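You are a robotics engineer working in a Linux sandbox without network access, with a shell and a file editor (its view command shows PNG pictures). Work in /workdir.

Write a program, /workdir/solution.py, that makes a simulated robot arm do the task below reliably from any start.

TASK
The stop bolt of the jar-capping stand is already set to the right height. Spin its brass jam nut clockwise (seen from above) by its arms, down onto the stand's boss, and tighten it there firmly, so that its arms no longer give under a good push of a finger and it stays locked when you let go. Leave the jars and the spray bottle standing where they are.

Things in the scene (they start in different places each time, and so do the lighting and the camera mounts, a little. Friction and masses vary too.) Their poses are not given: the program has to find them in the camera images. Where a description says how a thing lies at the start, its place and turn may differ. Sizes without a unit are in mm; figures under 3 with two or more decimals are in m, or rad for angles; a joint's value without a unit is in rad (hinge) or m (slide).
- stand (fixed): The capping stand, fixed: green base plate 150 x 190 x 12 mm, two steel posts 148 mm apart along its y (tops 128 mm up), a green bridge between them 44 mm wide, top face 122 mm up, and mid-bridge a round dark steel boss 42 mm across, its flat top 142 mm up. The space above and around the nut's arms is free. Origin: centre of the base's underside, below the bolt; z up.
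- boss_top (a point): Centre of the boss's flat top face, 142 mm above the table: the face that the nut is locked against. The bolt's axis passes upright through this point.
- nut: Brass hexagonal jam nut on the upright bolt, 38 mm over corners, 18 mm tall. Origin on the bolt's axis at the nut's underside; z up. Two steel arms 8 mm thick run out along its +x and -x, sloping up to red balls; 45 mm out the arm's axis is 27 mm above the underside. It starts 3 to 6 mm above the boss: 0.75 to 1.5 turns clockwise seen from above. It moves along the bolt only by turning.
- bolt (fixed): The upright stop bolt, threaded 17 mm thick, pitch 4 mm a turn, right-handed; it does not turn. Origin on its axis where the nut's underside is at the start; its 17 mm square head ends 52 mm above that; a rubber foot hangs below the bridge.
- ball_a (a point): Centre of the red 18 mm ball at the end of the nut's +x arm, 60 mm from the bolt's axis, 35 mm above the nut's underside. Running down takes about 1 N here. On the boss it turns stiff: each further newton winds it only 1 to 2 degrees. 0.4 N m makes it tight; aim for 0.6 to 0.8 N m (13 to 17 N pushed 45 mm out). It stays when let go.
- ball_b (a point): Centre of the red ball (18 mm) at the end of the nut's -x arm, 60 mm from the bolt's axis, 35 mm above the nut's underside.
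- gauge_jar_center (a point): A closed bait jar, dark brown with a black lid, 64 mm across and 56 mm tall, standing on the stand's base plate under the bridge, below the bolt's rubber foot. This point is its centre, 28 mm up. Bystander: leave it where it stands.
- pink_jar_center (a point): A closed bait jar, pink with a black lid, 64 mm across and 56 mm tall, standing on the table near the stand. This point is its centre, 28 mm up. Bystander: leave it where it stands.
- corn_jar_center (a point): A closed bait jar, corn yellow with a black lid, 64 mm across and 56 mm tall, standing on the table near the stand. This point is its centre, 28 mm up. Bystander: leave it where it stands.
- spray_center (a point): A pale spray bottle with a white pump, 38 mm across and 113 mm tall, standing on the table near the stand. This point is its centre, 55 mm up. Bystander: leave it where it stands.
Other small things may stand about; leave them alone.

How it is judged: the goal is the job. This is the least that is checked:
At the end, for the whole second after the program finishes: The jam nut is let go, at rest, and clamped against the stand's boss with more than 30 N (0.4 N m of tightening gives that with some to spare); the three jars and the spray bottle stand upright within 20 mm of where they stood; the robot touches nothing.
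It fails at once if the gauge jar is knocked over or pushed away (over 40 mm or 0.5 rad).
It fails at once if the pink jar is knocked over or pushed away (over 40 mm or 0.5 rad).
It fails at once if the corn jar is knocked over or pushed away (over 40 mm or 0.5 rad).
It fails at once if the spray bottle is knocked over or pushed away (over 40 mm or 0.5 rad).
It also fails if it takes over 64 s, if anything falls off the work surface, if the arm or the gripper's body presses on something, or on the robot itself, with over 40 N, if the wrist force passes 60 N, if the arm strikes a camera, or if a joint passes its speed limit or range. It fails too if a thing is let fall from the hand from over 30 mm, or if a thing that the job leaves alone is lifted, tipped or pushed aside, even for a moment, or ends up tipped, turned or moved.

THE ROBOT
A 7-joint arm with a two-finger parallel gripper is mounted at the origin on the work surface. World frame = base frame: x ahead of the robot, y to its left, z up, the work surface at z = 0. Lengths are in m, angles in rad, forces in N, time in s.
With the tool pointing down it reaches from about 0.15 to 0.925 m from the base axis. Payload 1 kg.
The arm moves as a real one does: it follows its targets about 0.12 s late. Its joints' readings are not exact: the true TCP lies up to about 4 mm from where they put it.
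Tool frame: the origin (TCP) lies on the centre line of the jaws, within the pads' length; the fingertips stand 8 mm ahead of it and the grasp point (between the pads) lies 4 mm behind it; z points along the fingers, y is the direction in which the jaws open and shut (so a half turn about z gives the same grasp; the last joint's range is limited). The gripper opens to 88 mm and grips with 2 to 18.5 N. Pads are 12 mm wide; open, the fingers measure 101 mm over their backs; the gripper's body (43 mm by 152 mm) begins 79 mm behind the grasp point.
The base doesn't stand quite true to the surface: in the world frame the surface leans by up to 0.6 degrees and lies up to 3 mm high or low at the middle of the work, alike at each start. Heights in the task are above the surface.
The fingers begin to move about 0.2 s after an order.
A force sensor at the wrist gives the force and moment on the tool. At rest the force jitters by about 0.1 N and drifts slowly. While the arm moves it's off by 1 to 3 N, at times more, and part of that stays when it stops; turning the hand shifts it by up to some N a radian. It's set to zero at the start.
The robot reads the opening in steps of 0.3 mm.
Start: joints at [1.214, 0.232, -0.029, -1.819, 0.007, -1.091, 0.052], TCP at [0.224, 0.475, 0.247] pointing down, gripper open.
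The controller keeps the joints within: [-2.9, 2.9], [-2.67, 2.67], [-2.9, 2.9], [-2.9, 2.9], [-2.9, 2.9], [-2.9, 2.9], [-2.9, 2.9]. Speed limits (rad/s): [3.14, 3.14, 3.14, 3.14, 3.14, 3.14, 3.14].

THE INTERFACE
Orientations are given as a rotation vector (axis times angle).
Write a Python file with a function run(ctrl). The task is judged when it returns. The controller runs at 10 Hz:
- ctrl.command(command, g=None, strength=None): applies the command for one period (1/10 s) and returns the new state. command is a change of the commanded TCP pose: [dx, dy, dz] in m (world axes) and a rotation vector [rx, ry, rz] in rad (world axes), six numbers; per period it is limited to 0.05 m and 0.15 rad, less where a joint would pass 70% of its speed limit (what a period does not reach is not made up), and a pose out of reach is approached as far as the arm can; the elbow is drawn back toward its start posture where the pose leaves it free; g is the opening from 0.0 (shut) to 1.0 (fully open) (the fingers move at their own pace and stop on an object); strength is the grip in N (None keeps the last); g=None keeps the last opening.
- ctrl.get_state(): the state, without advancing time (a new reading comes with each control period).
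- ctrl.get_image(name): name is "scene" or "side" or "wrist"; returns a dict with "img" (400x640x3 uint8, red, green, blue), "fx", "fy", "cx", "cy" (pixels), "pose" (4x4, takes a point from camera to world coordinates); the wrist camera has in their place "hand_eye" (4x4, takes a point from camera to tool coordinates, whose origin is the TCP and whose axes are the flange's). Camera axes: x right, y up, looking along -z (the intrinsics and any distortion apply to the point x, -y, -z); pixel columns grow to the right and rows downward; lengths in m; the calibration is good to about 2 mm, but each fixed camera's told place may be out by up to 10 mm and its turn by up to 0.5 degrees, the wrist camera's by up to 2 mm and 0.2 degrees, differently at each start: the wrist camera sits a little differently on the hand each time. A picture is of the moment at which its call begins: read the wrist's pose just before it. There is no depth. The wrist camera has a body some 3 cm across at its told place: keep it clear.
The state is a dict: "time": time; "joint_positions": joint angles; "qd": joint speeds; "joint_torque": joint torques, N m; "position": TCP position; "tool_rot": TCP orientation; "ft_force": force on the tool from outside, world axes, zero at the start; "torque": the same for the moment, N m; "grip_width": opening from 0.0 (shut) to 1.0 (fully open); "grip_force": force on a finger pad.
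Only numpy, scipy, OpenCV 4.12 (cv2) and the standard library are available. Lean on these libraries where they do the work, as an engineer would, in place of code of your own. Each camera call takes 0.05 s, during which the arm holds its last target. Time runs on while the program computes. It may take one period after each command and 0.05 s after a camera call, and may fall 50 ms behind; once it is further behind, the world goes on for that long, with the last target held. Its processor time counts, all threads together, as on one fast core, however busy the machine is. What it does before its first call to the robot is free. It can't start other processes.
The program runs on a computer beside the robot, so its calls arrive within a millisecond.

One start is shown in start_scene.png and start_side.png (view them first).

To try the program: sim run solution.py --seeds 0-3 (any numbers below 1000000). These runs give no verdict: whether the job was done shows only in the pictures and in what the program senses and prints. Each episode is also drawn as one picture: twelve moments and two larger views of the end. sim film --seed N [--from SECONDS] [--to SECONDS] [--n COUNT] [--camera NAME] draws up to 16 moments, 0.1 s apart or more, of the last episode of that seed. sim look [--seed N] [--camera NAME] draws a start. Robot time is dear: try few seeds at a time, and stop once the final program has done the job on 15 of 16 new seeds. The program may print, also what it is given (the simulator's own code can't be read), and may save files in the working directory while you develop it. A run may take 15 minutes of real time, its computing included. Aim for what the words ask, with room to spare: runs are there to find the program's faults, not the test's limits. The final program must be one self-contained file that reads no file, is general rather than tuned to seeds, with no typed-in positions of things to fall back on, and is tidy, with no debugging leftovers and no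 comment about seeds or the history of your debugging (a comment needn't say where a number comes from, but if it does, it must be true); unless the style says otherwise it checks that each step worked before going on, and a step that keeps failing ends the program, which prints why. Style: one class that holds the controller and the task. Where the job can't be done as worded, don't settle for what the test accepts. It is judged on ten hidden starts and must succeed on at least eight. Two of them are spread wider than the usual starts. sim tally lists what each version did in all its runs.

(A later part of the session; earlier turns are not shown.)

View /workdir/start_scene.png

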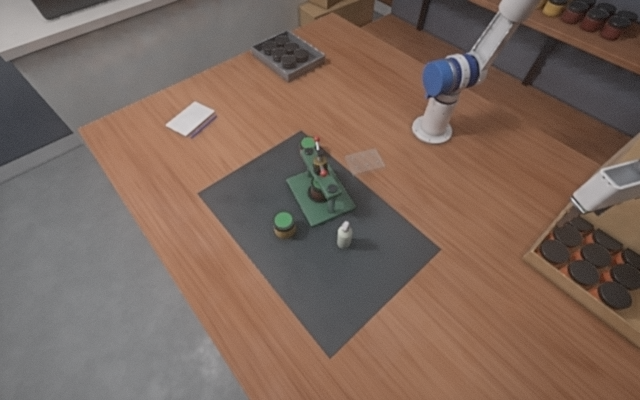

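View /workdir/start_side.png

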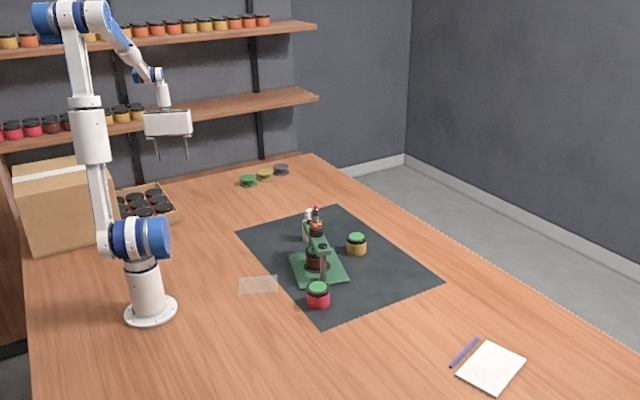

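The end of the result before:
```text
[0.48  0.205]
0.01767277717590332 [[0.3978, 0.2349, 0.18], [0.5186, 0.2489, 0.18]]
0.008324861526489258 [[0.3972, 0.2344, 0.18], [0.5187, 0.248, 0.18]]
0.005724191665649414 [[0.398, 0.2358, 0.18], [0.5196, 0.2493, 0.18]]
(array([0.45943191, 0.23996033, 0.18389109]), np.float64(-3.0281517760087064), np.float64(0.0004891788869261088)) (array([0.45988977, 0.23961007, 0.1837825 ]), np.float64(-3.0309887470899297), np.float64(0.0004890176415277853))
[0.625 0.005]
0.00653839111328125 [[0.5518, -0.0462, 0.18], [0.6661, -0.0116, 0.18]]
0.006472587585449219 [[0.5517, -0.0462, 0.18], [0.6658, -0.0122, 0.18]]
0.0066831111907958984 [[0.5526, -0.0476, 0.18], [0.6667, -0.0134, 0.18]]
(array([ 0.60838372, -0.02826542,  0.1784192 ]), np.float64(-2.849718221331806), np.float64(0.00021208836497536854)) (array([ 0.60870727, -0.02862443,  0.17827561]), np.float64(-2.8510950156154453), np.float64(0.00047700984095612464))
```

```bash
cd /workdir; cat solution.py tail.py > dev.py; sim run dev.py --seeds 1-2; cat > plot.py <<'E'
import pickle,sys,numpy as np
log,_=pickle.load(open(sys.argv[1],'rb'))
for i,(s,a,c,z,tg) in enumerate(log):
    if a is None: continue
    w=np.r_[s['ft_force'],s['torque']]-z; r=s['position']-c; b=np.arctan2(r[1],r[0])
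    tq=np.cross(r,w[:3])[2]+w[5]
    if len(sys.argv)>2 and i%int(sys.argv[2]): continue
    print(f"{s['time']:.1f} cmd {a:.3f} lag {(b-a+np.pi)%(2*np.pi)-np.pi:.3f} r {np.hypot(*r[:2])*1e3:.1f} z {r[2]*1e3:.1f} F {w[:3].round(1)} Mz {w[5]:.3f} tq {tq:.3f} gw {s['grip_width']:.3f}")
E
```

```text
seed 1: ran (63.35 s)
  peaks (forces smoothed over 0.04 s; joint_speed as a share of its limit): {'wrist_N': 40.21, 'joint_speed': 0.46}
  printed:
    fit [0.4579 0.2391 0.184 ] -3.028 0.51
    Stopped: time ran out.
    end 59.95
    fit [0.4575 0.2391 0.1767] -1.525 0.34
    centre shift mm [-0.39 -0.01 -7.25]
    log_457_239.pkl
seed 2: ran (64.75 s)
  peaks (forces smoothed over 0.04 s; joint_speed as a share of its limit): {'wrist_N': 46.75, 'joint_speed': 0.34}
  printed:
    fit [ 0.6072 -0.0293  0.1787] -2.85 0.6
    Stopped: the nut did not come tight.
    end 61.35
    fit [ 0.6076 -0.0292  0.1738] -1.628 0.66
    centre shift mm [ 0.41  0.05 -4.85]
    log_607_-29.pkl
seed 1 drawn, picture: /workdir/pics/film_5_1.png
seed 2 drawn, picture: /workdir/pics/film_5_2.png
2 run
```

```bash
cd /workdir; python3 plot.py log_607_-29.pkl | head -330
```

View /workdir/pics/film_5_2.png

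```text
5.8 cmd -1.850 lag -1.721 r 72.4 z 71.3 F [-0.5 -0.5  0.1] Mz -0.007 tq 0.039 gw 0.004
6.0 cmd -1.850 lag -1.676 r 67.7 z 71.7 F [-1.   0.1 -0.4] Mz 0.006 tq 0.027 gw 0.004
6.0 cmd -1.850 lag -1.550 r 55.0 z 72.1 F [-1.5  0.4  1. ] Mz -0.002 tq -0.002 gw 0.004
6.2 cmd -1.850 lag -1.233 r 40.2 z 71.9 F [-0.6  0.8 -0.2] Mz -0.009 tq -0.041 gw 0.004
6.2 cmd -1.850 lag -0.665 r 33.3 z 71.6 F [-0.4 -1.3  0.3] Mz 0.000 tq 0.027 gw 0.004
6.3 cmd -1.850 lag -0.201 r 37.1 z 71.2 F [-0.2  0.7  0.1] Mz -0.001 tq -0.019 gw 0.004
6.5 cmd -1.850 lag -0.030 r 40.8 z 70.6 F [ 0.2 -0.5  0.5] Mz -0.004 tq 0.010 gw 0.004
6.5 cmd -1.850 lag 0.011 r 41.1 z 68.6 F [ 0.2 -0.3  0.1] Mz 0.003 tq 0.015 gw 0.004
6.7 cmd -1.850 lag 0.025 r 40.5 z 62.2 F [-0.5 -0.7 -0.5] Mz 0.002 tq -0.010 gw 0.004
6.8 cmd -1.850 lag 0.009 r 40.4 z 51.6 F [0.6 0.1 0. ] Mz 0.014 tq 0.035 gw 0.004
6.8 cmd -1.850 lag -0.003 r 40.6 z 40.7 F [ 0.2 -0.3  0.3] Mz 0.007 tq 0.017 gw 0.004
7.0 cmd -1.850 lag -0.009 r 40.7 z 32.5 F [-0.1 -0.2 -0.1] Mz -0.009 tq -0.012 gw 0.004
7.0 cmd -1.850 lag -0.006 r 40.9 z 28.7 F [-0.3 -0.2 -0. ] Mz -0.018 tq -0.028 gw 0.004
7.2 cmd -1.850 lag 0.003 r 40.9 z 28.1 F [-0.2 -0.2  0.3] Mz 0.002 tq -0.005 gw 0.004
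7.2 cmd -1.850 lag 0.006 r 41.0 z 27.7 F [-0.5 -0.3 -0. ] Mz -0.001 tq -0.019 gw 0.004
7.3 cmd -1.850 lag 0.005 r 41.0 z 27.3 F [-0.5 -0.1  0.1] Mz -0.007 tq -0.027 gw 0.004
7.5 cmd -1.850 lag 0.003 r 41.0 z 27.2 F [-0.4 -0.2  0. ] Mz -0.001 tq -0.014 gw 0.004
7.5 cmd -1.850 lag 0.003 r 41.0 z 27.5 F [-0.3 -0.2  0.2] Mz 0.001 tq -0.008 gw 0.004
7.7 cmd -1.850 lag 0.004 r 41.0 z 27.7 F [-0.1 -0.1  0. ] Mz -0.011 tq -0.012 gw 0.004
7.8 cmd -1.850 lag 0.005 r 41.0 z 27.1 F [-0.  -0.  -0.3] Mz 0.001 tq -0.001 gw 0.004
7.8 cmd -1.850 lag 0.005 r 41.0 z 26.0 F [-0.2 -0.3 -0.1] Mz -0.007 tq -0.012 gw 0.004
8.0 cmd -1.850 lag 0.007 r 41.0 z 23.3 F [-0.2 -0.2  0.1] Mz -0.006 tq -0.013 gw 0.004
8.1 cmd -1.850 lag 0.005 r 41.0 z 18.6 F [0.2 0.2 0.4] Mz -0.009 tq -0.005 gw 0.004
8.2 cmd -1.850 lag 0.003 r 41.0 z 12.9 F [ 0.3 -0.4  0.3] Mz -0.002 tq 0.016 gw 0.004
8.2 cmd -1.850 lag 0.002 r 41.0 z 6.9 F [ 0.1  0.2 -0. ] Mz 0.003 tq 0.006 gw 0.004
8.3 cmd -1.850 lag 0.001 r 41.0 z 0.8 F [0.2 0.2 0.1] Mz 0.004 tq 0.011 gw 0.004
8.4 cmd -1.850 lag 0.001 r 41.0 z -5.1 F [ 0.7 -0.6 -0.3] Mz 0.017 tq 0.053 gw 0.004
8.6 cmd -1.850 lag 0.001 r 41.0 z -10.4 F [ 0.5  0.1 -0.3] Mz 0.013 tq 0.031 gw 0.004
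8.7 cmd -1.850 lag 0.001 r 41.0 z -15.0 F [ 0.3 -0.3 -0.1] Mz 0.008 tq 0.024 gw 0.004
8.8 cmd -1.850 lag 0.000 r 41.0 z -18.5 F [ 0.4 -0.1 -0.5] Mz 0.009 tq 0.027 gw 0.004
8.8 cmd -1.850 lag 0.000 r 41.0 z -20.8 F [ 0.1 -0.1 -0. ] Mz -0.009 tq -0.004 gw 0.004
8.9 cmd -1.850 lag 0.002 r 41.0 z -21.7 F [ 0.2 -0.  -0.2] Mz 0.006 tq 0.013 gw 0.004
9.1 cmd -1.850 lag 0.003 r 41.0 z -21.9 F [ 0.4 -0.2 -0.1] Mz -0.014 tq 0.002 gw 0.004
9.2 cmd -1.850 lag 0.003 r 41.0 z -22.1 F [ 0.4 -0.2 -0.1] Mz 0.008 tq 0.025 gw 0.004
9.2 cmd -1.850 lag 0.003 r 41.0 z -22.2 F [ 0.3 -0.1 -0.1] Mz 0.019 tq 0.032 gw 0.004
9.3 cmd -1.850 lag 0.002 r 41.0 z -22.4 F [ 0.4  0.  -0.1] Mz 0.004 tq 0.018 gw 0.004
9.4 cmd -1.850 lag 0.001 r 41.1 z -22.6 F [ 0.1  0.  -0.2] Mz -0.003 tq 0.002 gw 0.004
9.6 cmd -1.910 lag 0.053 r 41.0 z -22.8 F [ 0.1 -0.1 -0. ] Mz -0.007 tq -0.002 gw 0.004
9.7 cmd -1.970 lag 0.067 r 41.2 z -22.8 F [ 0.2 -0.4  0.2] Mz -0.004 tq 0.011 gw 0.004
9.8 cmd -2.030 lag 0.071 r 41.6 z -22.4 F [ 0.1 -0.3  0.1] Mz -0.010 tq -0.000 gw 0.004
9.8 cmd -2.090 lag 0.077 r 42.1 z -22.2 F [-0.1 -0.   0. ] Mz -0.015 tq -0.016 gw 0.004
9.9 cmd -2.150 lag 0.078 r 41.9 z -22.0 F [-0.2 -0.2 -0.2] Mz -0.004 tq -0.006 gw 0.004
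10.1 cmd -2.210 lag 0.077 r 41.6 z -22.0 F [-0.  -0.1  0.5] Mz -0.009 tq -0.008 gw 0.004
10.2 cmd -2.270 lag 0.074 r 41.3 z -22.0 F [-0.1 -0.1 -0.2] Mz -0.006 tq -0.007 gw 0.004
10.2 cmd -2.330 lag 0.072 r 41.1 z -22.0 F [-0.1 -0.6  0. ] Mz -0.006 tq 0.007 gw 0.004
10.3 cmd -2.390 lag 0.070 r 41.0 z -22.0 F [-0.2 -0.1 -0.1] Mz -0.006 tq -0.007 gw 0.004
10.4 cmd -2.450 lag 0.070 r 40.9 z -22.0 F [-0.1 -0.1 -0. ] Mz -0.000 tq -0.002 gw 0.004
10.6 cmd -2.510 lag 0.069 r 40.9 z -22.0 F [ 0.   0.1 -0.1] Mz -0.000 tq -0.004 gw 0.004
10.7 cmd -2.570 lag 0.069 r 40.9 z -22.0 F [ 0.2  0.  -0.2] Mz -0.013 tq -0.009 gw 0.004
10.8 cmd -2.630 lag 0.083 r 40.9 z -21.8 F [ 1.1 -1.  -0.3] Mz 0.000 tq 0.061 gw 0.004
10.8 cmd -2.690 lag 0.092 r 40.8 z -21.7 F [ 1.2 -1.3 -0.3] Mz -0.003 tq 0.069 gw 0.004
10.9 cmd -2.750 lag 0.087 r 40.7 z -21.7 F [ 1.  -3.   0.5] Mz 0.019 tq 0.148 gw 0.004
11.1 cmd -2.810 lag 0.082 r 40.7 z -21.7 F [ 1.2 -0.9  0.4] Mz -0.002 tq 0.049 gw 0.004
11.2 cmd -2.870 lag 0.077 r 40.7 z -21.7 F [ 1.1 -1.   0.1] Mz -0.011 tq 0.041 gw 0.004
11.2 cmd -2.930 lag 0.075 r 40.8 z -21.8 F [ 0.8 -1.1  0.2] Mz -0.022 tq 0.030 gw 0.004
11.3 cmd -2.990 lag 0.072 r 41.3 z -22.0 F [-0.5 -0.1 -0.2] Mz 0.001 tq 0.001 gw 0.004
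11.4 cmd -3.050 lag 0.062 r 41.4 z -22.3 F [ 0.2 -1.2  0.3] Mz -0.011 tq 0.040 gw 0.004
11.6 cmd -3.110 lag 0.082 r 41.2 z -22.0 F [ 0.3 -1.7  0.4] Mz -0.032 tq 0.041 gw 0.004
11.7 cmd -3.170 lag 0.086 r 41.1 z -22.0 F [ 0.2 -1.9  0.1] Mz -0.016 tq 0.062 gw 0.004
11.8 cmd -3.230 lag 0.079 r 41.0 z -22.0 F [ 0.6 -1.6  0.3] Mz -0.001 tq 0.062 gw 0.004
11.8 cmd -3.290 lag 0.075 r 40.9 z -22.0 F [ 0.6 -2.   0.5] Mz -0.014 tq 0.067 gw 0.004
11.9 cmd -3.350 lag 0.074 r 41.0 z -22.0 F [ 0.5 -1.8  0.8] Mz -0.021 tq 0.050 gw 0.004
12.1 cmd -3.410 lag 0.074 r 41.2 z -22.0 F [ 0.6 -2.   0.3] Mz -0.014 tq 0.060 gw 0.004
12.2 cmd -3.470 lag 0.077 r 41.5 z -22.0 F [ 0.7 -1.6 -0. ] Mz -0.016 tq 0.042 gw 0.004
12.2 cmd -3.530 lag 0.077 r 41.3 z -21.5 F [ 0.9 -2.1 -0.2] Mz -0.029 tq 0.042 gw 0.004
12.3 cmd -3.590 lag 0.075 r 41.1 z -21.4 F [ 0.6 -2.1  0.1] Mz -0.022 tq 0.048 gw 0.004
12.4 cmd -3.650 lag 0.075 r 41.0 z -21.7 F [ 0.4 -2.1  0. ] Mz -0.015 tq 0.057 gw 0.004
12.6 cmd -3.710 lag 0.074 r 40.9 z -21.8 F [ 0.3 -2.5 -0.2] Mz -0.030 tq 0.054 gw 0.004
12.7 cmd -3.770 lag 0.073 r 40.9 z -21.9 F [ 0.1 -2.3  0.3] Mz -0.023 tq 0.055 gw 0.004
12.8 cmd -3.830 lag 0.107 r 41.5 z -22.2 F [-5.2 -3.   1. ] Mz -0.005 tq 0.219 gw 0.004
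12.8 cmd -3.890 lag 0.036 r 42.1 z -22.2 F [-0.2  0.6  0.5] Mz 0.001 tq -0.015 gw 0.004
12.9 cmd -3.950 lag 0.046 r 42.0 z -22.1 F [-1.1 -1.6  0.3] Mz -0.003 tq 0.076 gw 0.004
13.1 cmd -4.010 lag 0.065 r 41.7 z -22.2 F [-1.1 -0.4  0.5] Mz 0.011 tq 0.057 gw 0.004
13.2 cmd -4.070 lag 0.074 r 41.4 z -22.2 F [-1.2 -0.6  0.5] Mz -0.011 tq 0.042 gw 0.004
13.2 cmd -4.130 lag 0.074 r 41.0 z -22.2 F [-1.3 -0.4  0.3] Mz -0.011 tq 0.041 gw 0.004
13.3 cmd -4.190 lag 0.076 r 40.7 z -22.2 F [-1.1 -1.1 -0.7] Mz -0.005 tq 0.056 gw 0.004
13.4 cmd -4.250 lag 0.077 r 40.5 z -22.2 F [-1.3 -1.6 -0.5] Mz -0.025 tq 0.052 gw 0.004
13.6 cmd -4.310 lag 0.077 r 40.4 z -22.1 F [-1.2 -1.4 -0.5] Mz -0.009 tq 0.061 gw 0.004
13.7 cmd -4.370 lag 0.072 r 40.5 z -22.0 F [-0.9 -1.5  0. ] Mz -0.019 tq 0.039 gw 0.004
13.8 cmd -4.430 lag 0.068 r 40.7 z -22.0 F [-1.1 -1.5 -0.4] Mz -0.015 tq 0.046 gw 0.004
13.8 cmd -4.490 lag 0.067 r 40.8 z -22.0 F [-1.1 -1.7 -0.2] Mz 0.012 tq 0.075 gw 0.004
13.9 cmd -4.550 lag 0.067 r 40.9 z -22.0 F [-1.3 -1.1 -0. ] Mz -0.012 tq 0.051 gw 0.004
14.1 cmd -4.610 lag 0.073 r 40.9 z -22.0 F [-1.7 -1.4  0.5] Mz -0.031 tq 0.046 gw 0.004
14.2 cmd -4.670 lag 0.074 r 40.9 z -22.1 F [-1.6 -1.5  0.3] Mz -0.034 tq 0.040 gw 0.004
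14.2 cmd -4.730 lag 0.073 r 41.4 z -22.1 F [-1.9 -1.2 -0. ] Mz -0.024 tq 0.059 gw 0.004
14.3 cmd -4.790 lag 0.072 r 42.0 z -22.1 F [-2.1 -1.2 -0.1] Mz -0.024 tq 0.064 gw 0.004
14.4 cmd -4.850 lag 0.073 r 42.2 z -22.1 F [-2.  -1.  -0.1] Mz -0.016 tq 0.068 gw 0.004
14.6 cmd -4.910 lag 0.074 r 41.9 z -22.2 F [-2.5 -0.8 -0.6] Mz -0.019 tq 0.080 gw 0.004
14.7 cmd -4.970 lag 0.074 r 41.7 z -22.2 F [-2.2 -0.5 -0.1] Mz -0.026 tq 0.060 gw 0.004
14.8 cmd -5.030 lag 0.073 r 41.5 z -22.2 F [-2.  -0.7 -0.2] Mz -0.028 tq 0.045 gw 0.004
14.8 cmd -5.090 lag 0.072 r 41.4 z -22.1 F [-2.3 -0.3 -0.6] Mz -0.031 tq 0.056 gw 0.004
14.9 cmd -5.150 lag 0.070 r 41.4 z -22.0 F [-2.6 -0.5 -0.3] Mz -0.029 tq 0.063 gw 0.004
15.1 cmd -5.210 lag 0.054 r 42.0 z -21.5 F [-1.3  0.2  0.1] Mz -0.027 tq 0.028 gw 0.004
15.2 cmd -5.270 lag 0.069 r 41.9 z -21.7 F [-2.1  0.7  0.3] Mz -0.007 tq 0.084 gw 0.004
15.2 cmd -5.330 lag 0.073 r 41.6 z -21.9 F [-2.3  0.7 -0.1] Mz -0.025 tq 0.072 gw 0.004
15.3 cmd -5.390 lag 0.070 r 41.3 z -21.9 F [-2.2  0.7  0.2] Mz -0.023 tq 0.068 gw 0.004
15.4 cmd -5.450 lag 0.069 r 41.1 z -22.0 F [-1.9  0.3  0.4] Mz -0.020 tq 0.050 gw 0.004
15.6 cmd -5.510 lag 0.068 r 40.9 z -22.0 F [-2.2  0.5  0.2] Mz -0.030 tq 0.051 gw 0.004
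15.7 cmd -5.570 lag 0.068 r 40.8 z -22.1 F [-2.1  0.5  0.1] Mz -0.017 tq 0.058 gw 0.004
15.8 cmd -5.630 lag 0.068 r 40.9 z -22.1 F [-2.3  0.8  0.2] Mz -0.024 tq 0.063 gw 0.004
15.8 cmd -5.690 lag 0.068 r 41.1 z -22.0 F [-2.3  0.9  0.3] Mz -0.024 tq 0.062 gw 0.004
15.9 cmd -5.750 lag 0.069 r 41.2 z -22.0 F [-1.6  0.7  0.2] Mz -0.029 tq 0.031 gw 0.004
16.1 cmd -5.810 lag 0.070 r 41.2 z -21.9 F [-2.   0.9  0.2] Mz -0.012 tq 0.061 gw 0.004
16.1 cmd -5.870 lag 0.071 r 41.2 z -21.9 F [-2.2  0.8 -0.2] Mz -0.006 tq 0.064 gw 0.004
16.2 cmd -5.930 lag 0.071 r 41.3 z -21.9 F [-1.8  0.9  0.1] Mz -0.005 tq 0.059 gw 0.004
16.4 cmd -5.990 lag 0.071 r 41.3 z -21.9 F [-1.2  1.1  0.3] Mz -0.014 tq 0.045 gw 0.004
16.4 cmd -6.050 lag 0.068 r 42.3 z -21.4 F [-0.2 -0.1 -0.2] Mz -0.005 tq -0.004 gw 0.004
16.6 cmd -6.110 lag 0.064 r 42.0 z -21.4 F [0.  0.7 0.2] Mz -0.007 tq 0.023 gw 0.004
16.6 cmd -6.170 lag 0.085 r 41.8 z -21.6 F [-0.3  1.6  0.6] Mz -0.011 tq 0.057 gw 0.004
16.8 cmd -6.230 lag 0.090 r 41.5 z -21.8 F [-0.8  1.6  0.9] Mz -0.032 tq 0.040 gw 0.004
16.9 cmd -6.290 lag 0.090 r 41.2 z -21.9 F [-0.8  1.6  0.9] Mz -0.019 tq 0.050 gw 0.004
16.9 cmd -6.350 lag 0.089 r 40.9 z -22.0 F [-1.1  1.9  1.1] Mz -0.027 tq 0.050 gw 0.004
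17.1 cmd -6.410 lag 0.088 r 40.8 z -22.2 F [-1.   2.1  0.5] Mz -0.021 tq 0.064 gw 0.004
17.1 cmd -6.470 lag 0.088 r 40.8 z -22.2 F [-1.3  2.2  0.1] Mz -0.020 tq 0.064 gw 0.004
17.2 cmd -6.530 lag 0.089 r 41.0 z -22.2 F [-0.7  2.3 -0.1] Mz -0.007 tq 0.080 gw 0.004
17.4 cmd -6.590 lag 0.088 r 41.5 z -22.2 F [-0.7  2.7 -0. ] Mz -0.024 tq 0.080 gw 0.004
17.4 cmd -6.650 lag 0.081 r 41.9 z -22.4 F [-0.4  2.1 -0. ] Mz -0.031 tq 0.048 gw 0.004
17.6 cmd -6.710 lag 0.075 r 41.7 z -22.5 F [-0.2  2.1  0.3] Mz -0.012 tq 0.069 gw 0.004
17.6 cmd -6.770 lag 0.070 r 41.4 z -22.4 F [-0.1  1.7  0.1] Mz -0.018 tq 0.043 gw 0.004
17.8 cmd -6.830 lag 0.067 r 41.5 z -22.2 F [-0.4  1.7 -1.1] Mz -0.029 tq 0.026 gw 0.004
17.9 cmd -6.890 lag 0.067 r 41.3 z -22.1 F [-0.   1.9 -0.1] Mz -0.018 tq 0.050 gw 0.004
17.9 cmd -6.950 lag 0.068 r 41.3 z -22.0 F [ 0.   1.7 -0.3] Mz -0.018 tq 0.042 gw 0.004
18.1 cmd -7.010 lag 0.068 r 41.3 z -21.9 F [0.5 1.6 0.1] Mz -0.020 tq 0.044 gw 0.004
18.1 cmd -7.070 lag 0.069 r 41.3 z -21.8 F [ 0.5  1.7 -0.4] Mz -0.011 tq 0.056 gw 0.004
18.2 cmd -7.130 lag 0.069 r 41.3 z -21.8 F [0.7 1.9 0.3] Mz -0.008 tq 0.069 gw 0.004
18.4 cmd -7.190 lag 0.069 r 41.3 z -21.8 F [0.9 1.5 0.1] Mz -0.015 tq 0.054 gw 0.004
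18.4 cmd -7.250 lag 0.069 r 41.3 z -21.8 F [0.7 1.9 0.1] Mz -0.004 tq 0.069 gw 0.004
18.6 cmd -7.310 lag 0.069 r 41.3 z -21.8 F [ 0.6  1.9 -0.5] Mz -0.010 tq 0.057 gw 0.004
18.6 cmd -7.370 lag 0.069 r 41.3 z -21.8 F [0.8 1.5 0.1] Mz -0.007 tq 0.055 gw 0.004
18.8 cmd -7.430 lag 0.069 r 41.3 z -21.9 F [1.  1.5 0. ] Mz -0.001 tq 0.064 gw 0.004
18.9 cmd -7.490 lag 0.069 r 41.3 z -21.9 F [ 1.2  1.5 -0.1] Mz -0.014 tq 0.057 gw 0.004
18.9 cmd -7.550 lag 0.069 r 41.3 z -21.9 F [ 1.1  1.6 -0.1] Mz -0.015 tq 0.051 gw 0.004
19.1 cmd -7.610 lag 0.070 r 41.2 z -21.9 F [ 0.7  1.2 -0.2] Mz -0.014 tq 0.030 gw 0.004
19.1 cmd -7.670 lag 0.077 r 40.9 z -21.9 F [ 1.6  1.4 -0.3] Mz -0.033 tq 0.044 gw 0.004
19.2 cmd -7.730 lag 0.078 r 40.9 z -21.9 F [ 1.5  1.2 -0.1] Mz -0.030 tq 0.040 gw 0.004
19.4 cmd -7.790 lag 0.076 r 41.1 z -21.8 F [ 1.5  1.1 -0.1] Mz -0.013 tq 0.055 gw 0.004
19.4 cmd -7.850 lag 0.074 r 41.2 z -21.8 F [ 1.8  1.2 -0.2] Mz -0.022 tq 0.054 gw 0.004
19.6 cmd -7.910 lag 0.073 r 41.3 z -21.8 F [ 1.8  1.  -0.1] Mz -0.026 tq 0.049 gw 0.004
19.6 cmd -7.970 lag 0.073 r 41.5 z -21.8 F [ 2.   0.7 -0.1] Mz -0.031 tq 0.050 gw 0.004
19.8 cmd -8.030 lag 0.072 r 41.8 z -21.8 F [1.6 0.7 0.2] Mz -0.024 tq 0.038 gw 0.004
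19.9 cmd -8.090 lag 0.073 r 42.3 z -21.9 F [ 1.5  0.2 -0. ] Mz -0.033 tq 0.028 gw 0.004
19.9 cmd -8.150 lag 0.075 r 42.5 z -21.9 F [ 2.1  0.6 -0.3] Mz -0.019 tq 0.064 gw 0.004
20.1 cmd -8.210 lag 0.071 r 42.6 z -22.0 F [ 1.8 -0.3  0.5] Mz -0.024 tq 0.051 gw 0.004
20.1 cmd -8.270 lag 0.081 r 42.2 z -21.8 F [ 2.2 -0.3 -0.2] Mz -0.014 tq 0.077 gw 0.004
20.2 cmd -8.330 lag 0.087 r 41.7 z -21.7 F [ 2.8 -0.4 -0. ] Mz -0.014 tq 0.100 gw 0.004
20.4 cmd -8.390 lag 0.091 r 41.3 z -21.6 F [ 3.2 -1.  -0.1] Mz -0.024 tq 0.113 gw 0.004
20.4 cmd -8.450 lag 0.093 r 41.0 z -21.5 F [ 3.7 -0.9  0. ] Mz -0.020 tq 0.132 gw 0.004
20.6 cmd -8.510 lag 0.095 r 40.8 z -21.5 F [ 4.4 -1.2 -0.3] Mz -0.025 tq 0.152 gw 0.004
20.6 cmd -8.570 lag 0.097 r 40.6 z -21.4 F [ 5.  -0.9 -0.1] Mz -0.037 tq 0.152 gw 0.004
20.8 cmd -8.630 lag 0.104 r 40.4 z -21.3 F [ 5.7 -1.2 -0.2] Mz -0.027 tq 0.182 gw 0.004
20.9 cmd -8.690 lag 0.113 r 40.2 z -21.1 F [ 6.2 -1.9 -0.5] Mz -0.038 tq 0.199 gw 0.004
20.9 cmd -8.750 lag 0.123 r 40.1 z -20.9 F [ 6.9 -2.3 -0.6] Mz -0.033 tq 0.229 gw 0.004
21.1 cmd -8.706 lag 0.039 r 40.0 z -20.8 F [ 7.  -1.8 -0.6] Mz -0.027 tq 0.217 gw 0.004
21.1 cmd -8.662 lag -0.004 r 40.0 z -20.8 F [ 7.  -2.1 -1. ] Mz -0.032 tq 0.220 gw 0.004
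21.2 cmd -8.618 lag -0.035 r 39.8 z -20.5 F [ 6.1 -1.4 -1.3] Mz -0.026 tq 0.185 gw 0.004
21.4 cmd -8.574 lag -0.061 r 40.1 z -20.8 F [ 4.6 -0.9 -0.6] Mz -0.024 tq 0.130 gw 0.004
21.4 cmd -8.530 lag -0.087 r 40.6 z -21.2 F [ 2.5 -0.6  0.2] Mz -0.015 tq 0.075 gw 0.004
21.6 cmd -8.530 lag -0.066 r 41.5 z -22.1 F [ 0.5 -0.3  0.4] Mz -0.006 tq 0.017 gw 0.004
21.6 cmd -8.530 lag -0.054 r 41.9 z -22.7 F [-0.4 -0.2  0.2] Mz 0.002 tq -0.005 gw 0.004
21.8 cmd -8.530 lag -0.038 r 41.8 z -22.7 F [-0.3 -0.1  0.2] Mz -0.003 tq -0.009 gw 0.004
21.9 cmd -8.530 lag -0.024 r 41.6 z -22.4 F [-0.  -0.3  0.1] Mz -0.010 tq -0.002 gw 0.004
21.9 cmd -8.530 lag -0.013 r 41.5 z -22.2 F [-0.  -0.2  0. ] Mz -0.016 tq -0.011 gw 0.004
22.1 cmd -8.530 lag -0.006 r 41.3 z -22.1 F [ 0.1 -0.3  0.1] Mz -0.006 tq 0.005 gw 0.004
22.1 cmd -8.555 lag 0.022 r 41.2 z -22.1 F [-0.1  0.1  0.1] Mz 0.007 tq -0.000 gw 0.004
22.2 cmd -8.580 lag 0.051 r 41.1 z -22.1 F [-0.1  0.  -0. ] Mz -0.009 tq -0.014 gw 0.004
22.4 cmd -8.605 lag 0.062 r 41.3 z -22.5 F [-0.   0.2 -0.1] Mz 0.008 tq 0.001 gw 0.004
22.4 cmd -8.630 lag 0.052 r 41.4 z -22.5 F [-0.3  0.1 -0. ] Mz -0.001 tq -0.014 gw 0.004
22.6 cmd -8.655 lag 0.052 r 41.2 z -22.2 F [ 0.7 -0.9 -0.6] Mz 0.007 tq 0.053 gw 0.004
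22.6 cmd -8.680 lag 0.059 r 41.1 z -21.9 F [ 1.4 -1.8 -0.9] Mz 0.008 tq 0.102 gw 0.004
22.8 cmd -8.705 lag 0.070 r 41.2 z -21.7 F [ 2.4 -2.4 -1.3] Mz 0.003 tq 0.143 gw 0.004
22.9 cmd -8.730 lag 0.079 r 41.2 z -21.5 F [ 3.4 -3.3 -1.6] Mz -0.007 tq 0.190 gw 0.004
22.9 cmd -8.755 lag 0.089 r 41.3 z -21.3 F [ 4.3 -3.7 -1.9] Mz 0.006 tq 0.239 gw 0.004
23.1 cmd -8.780 lag 0.092 r 41.2 z -21.2 F [ 4.1 -3.8 -1.8] Mz 0.008 tq 0.237 gw 0.004
23.1 cmd -8.805 lag 0.096 r 41.1 z -21.2 F [ 4.4 -4.1 -1.5] Mz 0.000 tq 0.246 gw 0.004
23.2 cmd -8.830 lag 0.100 r 41.0 z -21.1 F [ 4.8 -4.1 -1.9] Mz 0.002 tq 0.255 gw 0.004
23.4 cmd -8.855 lag 0.103 r 40.9 z -21.1 F [ 4.9 -4.1 -1.8] Mz -0.006 tq 0.252 gw 0.004
23.4 cmd -8.880 lag 0.108 r 40.8 z -21.0 F [ 5.  -4.4 -1.8] Mz -0.005 tq 0.261 gw 0.004
23.6 cmd -8.905 lag 0.111 r 40.7 z -21.0 F [ 5.2 -4.6 -2.1] Mz -0.004 tq 0.272 gw 0.004
23.6 cmd -8.930 lag 0.115 r 40.7 z -20.9 F [ 5.6 -4.5 -2. ] Mz 0.001 tq 0.280 gw 0.004
23.8 cmd -8.955 lag 0.119 r 40.6 z -20.9 F [ 5.8 -4.7 -1.9] Mz -0.007 tq 0.280 gw 0.004
23.9 cmd -8.980 lag 0.124 r 40.5 z -20.9 F [ 5.7 -5.2 -2.1] Mz -0.005 tq 0.298 gw 0.004
23.9 cmd -9.004 lag 0.127 r 40.4 z -20.8 F [ 5.6 -5.2 -2.1] Mz 0.003 tq 0.301 gw 0.004
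24.1 cmd -9.028 lag 0.131 r 40.4 z -20.8 F [ 5.9 -5.4 -2.3] Mz -0.002 tq 0.307 gw 0.004
24.1 cmd -9.051 lag 0.135 r 40.3 z -20.7 F [ 6.1 -5.3 -2.3] Mz 0.012 tq 0.319 gw 0.004
24.2 cmd -9.074 lag 0.138 r 40.2 z -20.7 F [ 6.3 -5.6 -2.4] Mz 0.014 tq 0.332 gw 0.004
24.4 cmd -9.096 lag 0.142 r 40.2 z -20.7 F [ 6.1 -6.  -2.2] Mz 0.015 tq 0.341 gw 0.004
24.4 cmd -9.118 lag 0.145 r 40.1 z -20.6 F [ 6.3 -6.1 -2.3] Mz 0.016 tq 0.346 gw 0.004
24.6 cmd -9.139 lag 0.149 r 40.1 z -20.6 F [ 6.5 -6.2 -2.3] Mz 0.018 tq 0.354 gw 0.004
24.6 cmd -9.160 lag 0.153 r 40.0 z -20.6 F [ 6.6 -6.5 -2.5] Mz -0.001 tq 0.345 gw 0.004
24.8 cmd -9.181 lag 0.157 r 39.9 z -20.5 F [ 6.4 -6.5 -2.6] Mz 0.006 tq 0.345 gw 0.004
24.9 cmd -9.202 lag 0.162 r 39.9 z -20.5 F [ 6.4 -6.6 -2.5] Mz 0.004 tq 0.345 gw 0.004
24.9 cmd -9.224 lag 0.171 r 40.7 z -20.3 F [ 4.6 -6.1  0.3] Mz 0.005 tq 0.305 gw 0.004
25.1 cmd -9.247 lag 0.187 r 40.5 z -20.1 F [ 5.  -7.9 -0.8] Mz 0.030 tq 0.401 gw 0.004
25.1 cmd -9.265 lag 0.194 r 40.5 z -20.1 F [ 5.2 -7.7 -1. ] Mz 0.011 tq 0.377 gw 0.004
25.2 cmd -9.285 lag 0.199 r 40.4 z -20.1 F [ 5.2 -8.1 -1. ] Mz 0.020 tq 0.399 gw 0.004
25.4 cmd -9.303 lag 0.202 r 40.4 z -20.1 F [ 5.  -8.3 -1. ] Mz 0.022 tq 0.405 gw 0.004
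25.4 cmd -9.320 lag 0.205 r 40.3 z -20.1 F [ 5.1 -8.4 -1. ] Mz 0.022 tq 0.406 gw 0.004
25.6 cmd -9.338 lag 0.209 r 40.2 z -20.1 F [ 4.9 -8.6 -0.7] Mz 0.024 tq 0.413 gw 0.004
25.6 cmd -9.355 lag 0.213 r 40.2 z -20.1 F [ 5.1 -8.6 -0.6] Mz 0.033 tq 0.421 gw 0.004
25.8 cmd -9.372 lag 0.216 r 40.1 z -20.1 F [ 5.1 -8.9 -0.5] Mz 0.010 tq 0.410 gw 0.004
25.9 cmd -9.389 lag 0.221 r 40.0 z -20.0 F [ 5.1 -9.  -0.5] Mz 0.028 tq 0.427 gw 0.004
25.9 cmd -9.406 lag 0.224 r 40.0 z -20.1 F [ 5.1 -9.  -0.8] Mz 0.027 tq 0.427 gw 0.004
26.1 cmd -9.422 lag 0.228 r 39.9 z -20.1 F [ 5.1 -9.1 -0.4] Mz 0.027 tq 0.428 gw 0.004
26.1 cmd -9.438 lag 0.231 r 39.9 z -20.1 F [ 5.  -9.4 -0.7] Mz 0.037 tq 0.446 gw 0.004
26.2 cmd -9.454 lag 0.234 r 39.8 z -20.1 F [ 4.8 -9.7 -0.5] Mz 0.020 tq 0.436 gw 0.004
26.4 cmd -9.470 lag 0.238 r 39.8 z -20.1 F [ 4.8 -9.8 -0.5] Mz 0.017 tq 0.437 gw 0.004
26.4 cmd -9.485 lag 0.154 r 40.9 z -20.9 F [ 0.1 -0.4  0.2] Mz 0.003 tq 0.018 gw 0.004
26.6 cmd -9.510 lag 0.148 r 41.2 z -21.2 F [ 1.3 -7.2  0.6] Mz -0.035 tq 0.266 gw 0.004
26.6 cmd -9.535 lag 0.173 r 41.2 z -21.2 F [ 1.5 -8.4  0.1] Mz -0.029 tq 0.319 gw 0.004
26.8 cmd -9.558 lag 0.194 r 41.2 z -21.1 F [ 1.7 -9.3 -0.5] Mz -0.024 tq 0.364 gw 0.004
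26.9 cmd -9.578 lag 0.214 r 41.2 z -21.1 F [  2.1 -10.1  -1.3] Mz -0.034 tq 0.386 gw 0.004
26.9 cmd -9.597 lag 0.231 r 41.2 z -21.1 F [  2.  -10.8  -2.1] Mz -0.051 tq 0.396 gw 0.004
27.1 cmd -9.615 lag 0.249 r 41.2 z -21.1 F [  2.3 -11.3  -2.8] Mz -0.049 tq 0.422 gw 0.004
27.1 cmd -9.632 lag 0.263 r 41.2 z -21.1 F [  2.5 -11.9  -3.5] Mz -0.046 tq 0.450 gw 0.004
27.2 cmd -9.647 lag 0.273 r 41.2 z -21.1 F [  2.6 -12.2  -3.6] Mz -0.038 tq 0.468 gw 0.004
27.4 cmd -9.661 lag 0.279 r 41.2 z -21.1 F [  2.2 -12.3  -3.8] Mz -0.041 tq 0.469 gw 0.004
27.4 cmd -9.617 lag 0.230 r 41.2 z -21.1 F [  2.1 -12.   -3.6] Mz -0.044 tq 0.451 gw 0.004
27.6 cmd -9.573 lag 0.187 r 41.2 z -21.0 F [  2.4 -11.5  -3.2] Mz -0.045 tq 0.432 gw 0.004
27.6 cmd -9.529 lag 0.144 r 41.2 z -21.1 F [ 2.3 -9.9 -2.5] Mz -0.043 tq 0.367 gw 0.004
27.8 cmd -9.485 lag 0.102 r 41.2 z -21.1 F [ 2.4 -7.5 -1.5] Mz -0.039 tq 0.273 gw 0.004
27.9 cmd -9.441 lag 0.060 r 41.2 z -21.1 F [ 2.2 -5.6 -0.5] Mz -0.036 tq 0.200 gw 0.004
27.9 cmd -9.441 lag 0.061 r 41.3 z -21.1 F [ 2.2 -4.   0.1] Mz -0.030 tq 0.139 gw 0.004
28.1 cmd -9.441 lag 0.061 r 41.2 z -21.1 F [ 2.2 -4.3 -0.1] Mz -0.016 tq 0.165 gw 0.004
28.1 cmd -9.441 lag 0.061 r 41.3 z -21.1 F [ 2.4 -4.3 -0. ] Mz -0.028 tq 0.152 gw 0.004
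28.2 cmd -9.441 lag 0.061 r 41.3 z -21.1 F [ 2.5 -4.5 -0. ] Mz -0.024 tq 0.165 gw 0.004
28.4 cmd -9.441 lag 0.061 r 41.2 z -21.1 F [ 2.5 -4.4  0.1] Mz -0.026 tq 0.161 gw 0.004
28.4 cmd -9.441 lag 0.061 r 41.3 z -21.1 F [ 2.3 -4.2  0.1] Mz -0.021 tq 0.155 gw 0.004
28.6 cmd -9.466 lag 0.086 r 41.3 z -21.1 F [-0.1 -0.   0.1] Mz 0.004 tq 0.004 gw 0.004
28.6 cmd -9.491 lag 0.111 r 41.3 z -21.1 F [ 0.2 -0.1 -0. ] Mz -0.000 tq 0.005 gw 0.004
28.8 cmd -9.516 lag 0.134 r 41.2 z -21.1 F [ 0.2 -1.6 -0.3] Mz -0.005 tq 0.061 gw 0.004
28.9 cmd -9.541 lag 0.158 r 41.2 z -21.1 F [ 0.2 -2.9 -0.6] Mz -0.005 tq 0.114 gw 0.004
28.9 cmd -9.566 lag 0.182 r 41.2 z -21.1 F [ 0.  -4.3 -1.1] Mz -0.008 tq 0.170 gw 0.004
29.1 cmd -9.591 lag 0.206 r 41.2 z -21.1 F [ 0.1 -5.6 -1.6] Mz -0.018 tq 0.214 gw 0.004
29.1 cmd -9.616 lag 0.230 r 41.2 z -21.1 F [ 0.5 -6.2 -2.4] Mz -0.025 tq 0.232 gw 0.004
29.2 cmd -9.641 lag 0.254 r 41.2 z -21.0 F [ 0.7 -7.2 -3.4] Mz -0.019 tq 0.280 gw 0.004
29.4 cmd -9.666 lag 0.278 r 41.2 z -21.0 F [ 0.9 -7.9 -3.8] Mz -0.017 tq 0.311 gw 0.004
29.4 cmd -9.689 lag 0.293 r 41.2 z -21.1 F [ 0.6 -8.1 -2.5] Mz -0.026 tq 0.310 gw 0.004
29.6 cmd -9.713 lag 0.303 r 41.2 z -21.1 F [ 0.2 -8.4 -1.8] Mz -0.041 tq 0.304 gw 0.004
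29.6 cmd -9.736 lag 0.314 r 41.2 z -21.1 F [-0.3 -8.9 -1.2] Mz -0.031 tq 0.334 gw 0.004
29.8 cmd -9.758 lag 0.322 r 41.1 z -21.1 F [-1.1 -8.8 -1.1] Mz -0.038 tq 0.325 gw 0.004
29.9 cmd -9.781 lag 0.331 r 41.1 z -21.1 F [-1.5 -9.  -0.8] Mz -0.027 tq 0.343 gw 0.004
29.9 cmd -9.802 lag 0.339 r 41.1 z -21.1 F [-2.2 -9.4 -0.2] Mz -0.044 tq 0.346 gw 0.004
30.1 cmd -9.824 lag 0.347 r 41.1 z -21.1 F [-2.4 -9.5  0.3] Mz -0.031 tq 0.366 gw 0.004
30.1 cmd -9.844 lag 0.354 r 41.1 z -21.1 F [-2.9 -9.5  0.4] Mz -0.024 tq 0.374 gw 0.004
30.2 cmd -9.863 lag 0.361 r 41.0 z -21.1 F [-3.5 -9.5  0.8] Mz -0.047 tq 0.354 gw 0.004
30.4 cmd -9.884 lag 0.370 r 41.0 z -21.1 F [-4.  -9.9  1.4] Mz -0.036 tq 0.381 gw 0.004
30.4 cmd -9.903 lag 0.377 r 41.0 z -21.2 F [ -4.4 -10.    1.7] Mz -0.024 tq 0.404 gw 0.004
30.6 cmd -9.921 lag 0.382 r 41.0 z -21.2 F [-5.  -9.9  2.1] Mz -0.026 tq 0.399 gw 0.004
30.6 cmd -9.939 lag 0.389 r 40.9 z -21.2 F [ -5.8 -10.2   2.6] Mz -0.030 tq 0.412 gw 0.004
30.8 cmd -9.956 lag 0.394 r 40.9 z -21.2 F [ -6.1 -10.2   3. ] Mz -0.035 tq 0.412 gw 0.004
30.9 cmd -9.973 lag 0.400 r 40.9 z -21.2 F [ -6.7 -10.2   3.3] Mz -0.033 tq 0.419 gw 0.004
30.9 cmd -9.990 lag 0.406 r 40.9 z -21.2 F [ -7.2 -10.4   3.8] Mz -0.032 tq 0.435 gw 0.004
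31.1 cmd -10.006 lag 0.410 r 40.8 z -21.2 F [ -7.6 -10.4   4.1] Mz -0.012 tq 0.459 gw 0.004
31.1 cmd -10.021 lag 0.414 r 40.8 z -21.3 F [ -8.1 -10.2   4.7] Mz -0.036 tq 0.432 gw 0.004
31.2 cmd -10.037 lag 0.419 r 40.8 z -21.3 F [ -8.5 -10.5   5. ] Mz -0.032 tq 0.455 gw 0.004
31.4 cmd -10.051 lag 0.423 r 40.7 z -21.3 F [ -9.2 -10.5   5.4] Mz -0.021 tq 0.475 gw 0.004
31.4 cmd -10.065 lag 0.426 r 40.7 z -21.3 F [ -9.6 -10.2   5.8] Mz -0.016 tq 0.474 gw 0.004
31.6 cmd -10.078 lag 0.430 r 40.7 z -21.3 F [-10.2 -10.2   5.9] Mz -0.024 tq 0.473 gw 0.004
31.6 cmd -10.092 lag 0.434 r 40.7 z -21.3 F [-10.3 -10.3   6.6] Mz -0.025 tq 0.478 gw 0.004
31.8 cmd -10.105 lag 0.437 r 40.6 z -21.3 F [-10.8 -10.5   6.9] Mz -0.027 tq 0.495 gw 0.004
31.9 cmd -10.118 lag 0.440 r 40.6 z -21.3 F [-11.3 -10.    7.2] Mz -0.023 tq 0.483 gw 0.004
31.9 cmd -10.131 lag 0.443 r 40.6 z -21.3 F [-12.  -10.1   7.5] Mz -0.022 tq 0.499 gw 0.004
32.0 cmd -10.143 lag 0.446 r 40.6 z -21.4 F [-12.4  -9.9   7.8] Mz -0.023 tq 0.500 gw 0.004
32.1 cmd -10.155 lag 0.449 r 40.5 z -21.4 F [-12.8  -9.9   8.3] Mz -0.027 tq 0.500 gw 0.004
32.2 cmd -10.167 lag 0.452 r 40.5 z -21.4 F [-13.3  -9.9   8.6] Mz -0.021 tq 0.517 gw 0.004
32.4 cmd -10.178 lag 0.454 r 40.5 z -21.4 F [-13.6  -9.7   9.1] Mz -0.024 tq 0.513 gw 0.004
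32.5 cmd -10.189 lag 0.457 r 40.4 z -21.4 F [-14.   -9.6   9.4] Mz -0.013 tq 0.527 gw 0.004
32.5 cmd -10.199 lag 0.459 r 40.4 z -21.4 F [-14.5  -9.5   9.7] Mz -0.012 tq 0.534 gw 0.004
32.6 cmd -10.209 lag 0.461 r 40.4 z -21.4 F [-15.1  -9.7   9.8] Mz -0.025 tq 0.540 gw 0.004
32.8 cmd -10.219 lag 0.462 r 40.4 z -21.4 F [-15.1  -9.6  10.2] Mz -0.024 tq 0.541 gw 0.004
32.9 cmd -10.229 lag 0.464 r 40.4 z -21.5 F [-15.5  -9.2  10.4] Mz -0.025 tq 0.535 gw 0.004
33.0 cmd -10.239 lag 0.467 r 40.3 z -21.5 F [-15.9  -9.3  10.7] Mz -0.010 tq 0.562 gw 0.004
33.0 cmd -10.247 lag 0.468 r 40.3 z -21.5 F [-16.2  -9.2  11.1] Mz -0.014 tq 0.561 gw 0.004
33.1 cmd -10.255 lag 0.470 r 40.3 z -21.5 F [-16.5  -9.3  11.3] Mz -0.027 tq 0.556 gw 0.004
33.2 cmd -10.264 lag 0.471 r 40.3 z -21.5 F [-16.7  -9.3  11.3] Mz -0.017 tq 0.575 gw 0.004
33.4 cmd -10.271 lag 0.472 r 40.2 z -21.5 F [-16.8  -9.   11.7] Mz -0.021 tq 0.564 gw 0.004
33.5 cmd -10.279 lag 0.474 r 40.2 z -21.5 F [-17.1  -8.9  11.8] Mz -0.017 tq 0.573 gw 0.004
33.5 cmd -10.287 lag 0.476 r 40.2 z -21.5 F [-17.5  -8.6  12.2] Mz -0.009 tq 0.579 gw 0.004
33.6 cmd -10.294 lag 0.477 r 40.2 z -21.5 F [-17.8  -8.6  12.4] Mz -0.015 tq 0.579 gw 0.004
33.8 cmd -10.302 lag 0.478 r 40.2 z -21.5 F [-17.9  -8.6  12.3] Mz -0.016 tq 0.583 gw 0.004
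33.9 cmd -10.309 lag 0.479 r 40.1 z -21.5 F [-18.5  -8.4  12.7] Mz -0.011 tq 0.591 gw 0.004
34.0 cmd -10.315 lag 0.480 r 40.1 z -21.5 F [-18.5  -8.6  12.9] Mz -0.017 tq 0.596 gw 0.004
34.0 cmd -10.321 lag 0.481 r 40.1 z -21.6 F [-18.7  -8.3  13. ] Mz -0.020 tq 0.588 gw 0.004
34.1 cmd -10.328 lag 0.483 r 40.1 z -21.6 F [-19.   -8.2  13.3] Mz -0.022 tq 0.591 gw 0.004
34.2 cmd -10.335 lag 0.484 r 40.1 z -21.6 F [-19.   -8.3  13.4] Mz -0.028 tq 0.589 gw 0.004
34.4 cmd -10.341 lag 0.486 r 40.0 z -21.6 F [-19.4  -8.   13.7] Mz -0.004 tq 0.612 gw 0.004
34.5 cmd -10.347 lag 0.486 r 40.0 z -21.6 F [-19.5  -7.9  13.5] Mz -0.001 tq 0.615 gw 0.004
34.5 cmd -10.352 lag 0.486 r 40.0 z -21.6 F [-19.8  -7.7  13.7] Mz -0.006 tq 0.610 gw 0.004
34.6 cmd -10.357 lag 0.487 r 40.0 z -21.6 F [-19.8  -7.8  13.8] Mz -0.013 tq 0.610 gw 0.004
34.8 cmd -10.362 lag 0.488 r 40.0 z -21.6 F [-20.   -7.7  14. ] Mz 0.002 tq 0.627 gw 0.004
34.9 cmd -10.367 lag 0.488 r 40.0 z -21.6 F [-20.3  -7.7  14.2] Mz -0.016 tq 0.615 gw 0.004
35.0 cmd -10.372 lag 0.489 r 39.9 z -21.6 F [-20.5  -7.5  14.2] Mz -0.017 tq 0.614 gw 0.004
35.0 cmd -10.377 lag 0.491 r 39.9 z -21.6 F [-20.7  -7.5  14.3] Mz -0.010 tq 0.626 gw 0.004
35.1 cmd -10.381 lag 0.491 r 39.9 z -21.6 F [-20.8  -7.6  14.6] Mz -0.013 tq 0.630 gw 0.004
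35.2 cmd -10.386 lag 0.491 r 39.9 z -21.6 F [-21.   -7.3  14.5] Mz -0.009 tq 0.628 gw 0.004
35.4 cmd -10.390 lag 0.492 r 39.9 z -21.6 F [-21.   -7.3  14.5] Mz -0.017 tq 0.625 gw 0.004
35.5 cmd -10.394 lag 0.493 r 39.9 z -21.6 F [-21.3  -7.2  14.8] Mz -0.006 tq 0.637 gw 0.004
35.5 cmd -10.398 lag 0.494 r 39.9 z -21.6 F [-21.5  -7.1  14.9] Mz -0.006 tq 0.641 gw 0.004
35.6 cmd -10.402 lag 0.494 r 39.9 z -21.7 F [-21.4  -6.9  15.2] Mz -0.002 tq 0.639 gw 0.004
35.8 cmd -10.406 lag 0.495 r 39.8 z -21.7 F [-21.6  -7.   15.2] Mz -0.024 tq 0.623 gw 0.004
35.9 cmd -10.411 lag 0.496 r 39.8 z -21.7 F [-21.6  -6.9  15.4] Mz -0.010 tq 0.638 gw 0.004
36.0 cmd -10.415 lag 0.496 r 39.8 z -21.7 F [-21.8  -6.9  15.2] Mz -0.007 tq 0.645 gw 0.004
36.0 cmd -10.419 lag 0.497 r 39.8 z -21.7 F [-22.1  -6.8  15.5] Mz -0.004 tq 0.651 gw 0.004
36.1 cmd -10.423 lag 0.497 r 39.8 z -21.7 F [-22.   -6.5  15.6] Mz -0.016 tq 0.633 gw 0.004
36.2 cmd -10.427 lag 0.498 r 39.8 z -21.7 F [-22.1  -6.4  15.7] Mz -0.011 tq 0.635 gw 0.004
36.4 cmd -10.431 lag 0.498 r 39.8 z -21.7 F [-22.4  -6.4  15.8] Mz -0.010 tq 0.647 gw 0.004
36.5 cmd -10.435 lag 0.499 r 39.8 z -21.7 F [-22.7  -6.4  15.8] Mz -0.012 tq 0.653 gw 0.004
36.5 cmd -10.439 lag 0.500 r 39.7 z -21.7 F [-22.6  -6.3  16. ] Mz -0.014 tq 0.647 gw 0.004
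36.6 cmd -10.443 lag 0.500 r 39.7 z -21.7 F [-22.9  -6.3  16.1] Mz -0.006 tq 0.664 gw 0.004
36.8 cmd -10.447 lag 0.501 r 39.7 z -21.7 F [-22.9  -6.3  16.3] Mz -0.001 tq 0.667 gw 0.004
36.9 cmd -10.451 lag 0.502 r 39.7 z -21.7 F [-23.   -6.   16.3] Mz 0.003 tq 0.665 gw 0.004
37.0 cmd -10.455 lag 0.502 r 39.7 z -21.7 F [-23.3  -6.   16.4] Mz -0.008 tq 0.663 gw 0.004
37.0 cmd -10.459 lag 0.503 r 39.7 z -21.7 F [-23.2  -5.8  16.6] Mz -0.006 tq 0.659 gw 0.004
37.1 cmd -10.463 lag 0.498 r 39.7 z -21.7 F [-23.   -5.9  16.2] Mz -0.003 tq 0.667 gw 0.004
37.2 cmd -10.467 lag 0.496 r 39.6 z -21.7 F [-23.3  -5.9  16.4] Mz -0.000 tq 0.678 gw 0.004
37.4 cmd -10.471 lag 0.496 r 39.6 z -21.7 F [-23.4  -5.5  16.7] Mz 0.002 tq 0.673 gw 0.004
37.5 cmd -10.475 lag 0.496 r 39.6 z -21.7 F [-23.5  -5.6  16.8] Mz 0.003 tq 0.683 gw 0.004
37.5 cmd -10.479 lag 0.495 r 39.6 z -21.7 F [-23.6  -5.5  16.8] Mz 0.003 tq 0.684 gw 0.004
37.6 cmd -10.483 lag 0.495 r 39.6 z -21.7 F [-23.5  -5.6  16.8] Mz -0.012 tq 0.672 gw 0.004
37.8 cmd -10.487 lag 0.494 r 39.6 z -21.7 F [-23.7  -5.4  17. ] Mz 0.005 tq 0.691 gw 0.004
37.9 cmd -10.491 lag 0.494 r 39.6 z -21.7 F [-23.7  -5.4  17.1] Mz -0.012 tq 0.676 gw 0.004
38.0 cmd -10.495 lag 0.493 r 39.5 z -21.7 F [-24.1  -5.4  17.2] Mz 0.008 tq 0.706 gw 0.004
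38.0 cmd -10.495 lag 0.488 r 39.5 z -21.7 F [-23.8  -5.4  17.2] Mz 0.003 tq 0.699 gw 0.004
38.1 cmd -10.495 lag 0.487 r 39.5 z -21.7 F [-23.8  -5.4  17.2] Mz -0.002 tq 0.694 gw 0.004
38.2 cmd -10.495 lag 0.487 r 39.5 z -21.7 F [-24.   -5.2  17.2] Mz -0.011 tq 0.685 gw 0.004
38.4 cmd -10.495 lag 0.486 r 39.5 z -21.7 F [-23.9  -5.4  17. ] Mz -0.003 tq 0.694 gw 0.004
38.5 cmd -10.495 lag 0.486 r 39.5 z -21.7 F [-23.9  -5.4  17. ] Mz -0.009 tq 0.690 gw 0.004
38.5 cmd -10.451 lag 0.441 r 39.5 z -21.7 F [-23.7  -5.4  17. ] Mz -0.010 tq 0.686 gw 0.004
38.6 cmd -10.407 lag 0.398 r 39.6 z -21.8 F [-22.8  -5.4  16.9] Mz 0.006 tq 0.681 gw 0.004
38.8 cmd -10.363 lag 0.355 r 39.6 z -21.7 F [-20.4  -5.8  14.9] Mz -0.008 tq 0.628 gw 0.004
Traceback (most recent call last):
  File "/workdir/plot.py", line 8, in <module>
    print(f"{s['time']:.1f} cmd {a:.3f} lag {(b-a+np.pi)%(2*np.pi)-np.pi:.3f} r {np.hypot(*r[:2])*1e3:.1f} z {r[2]*1e3:.1f} F {w[:3].round(1)} Mz {w[5]:.3f} tq {tq:.3f} gw {s['grip_width']:.3f}")
    ~~~~~^^^^^^^^^^^^^^^^^^^^^^^^^^^^^^^^^^^^^^^^^^^^^^^^^^^^^^^^^^^^^^^^^^^^^^^^^^^^^^^^^^^^^^^^^^^^^^^^^^^^^^^^^^^^^^^^^^^^^^^^^^^^^^^^^^^^^^^^^^^^^^^^^^^^^^^^^^^^^^^^^^^^^^^^^^^^^^^^^^^^^^^^^^
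BrokenPipeError: [Errno 32] Broken pipe
```

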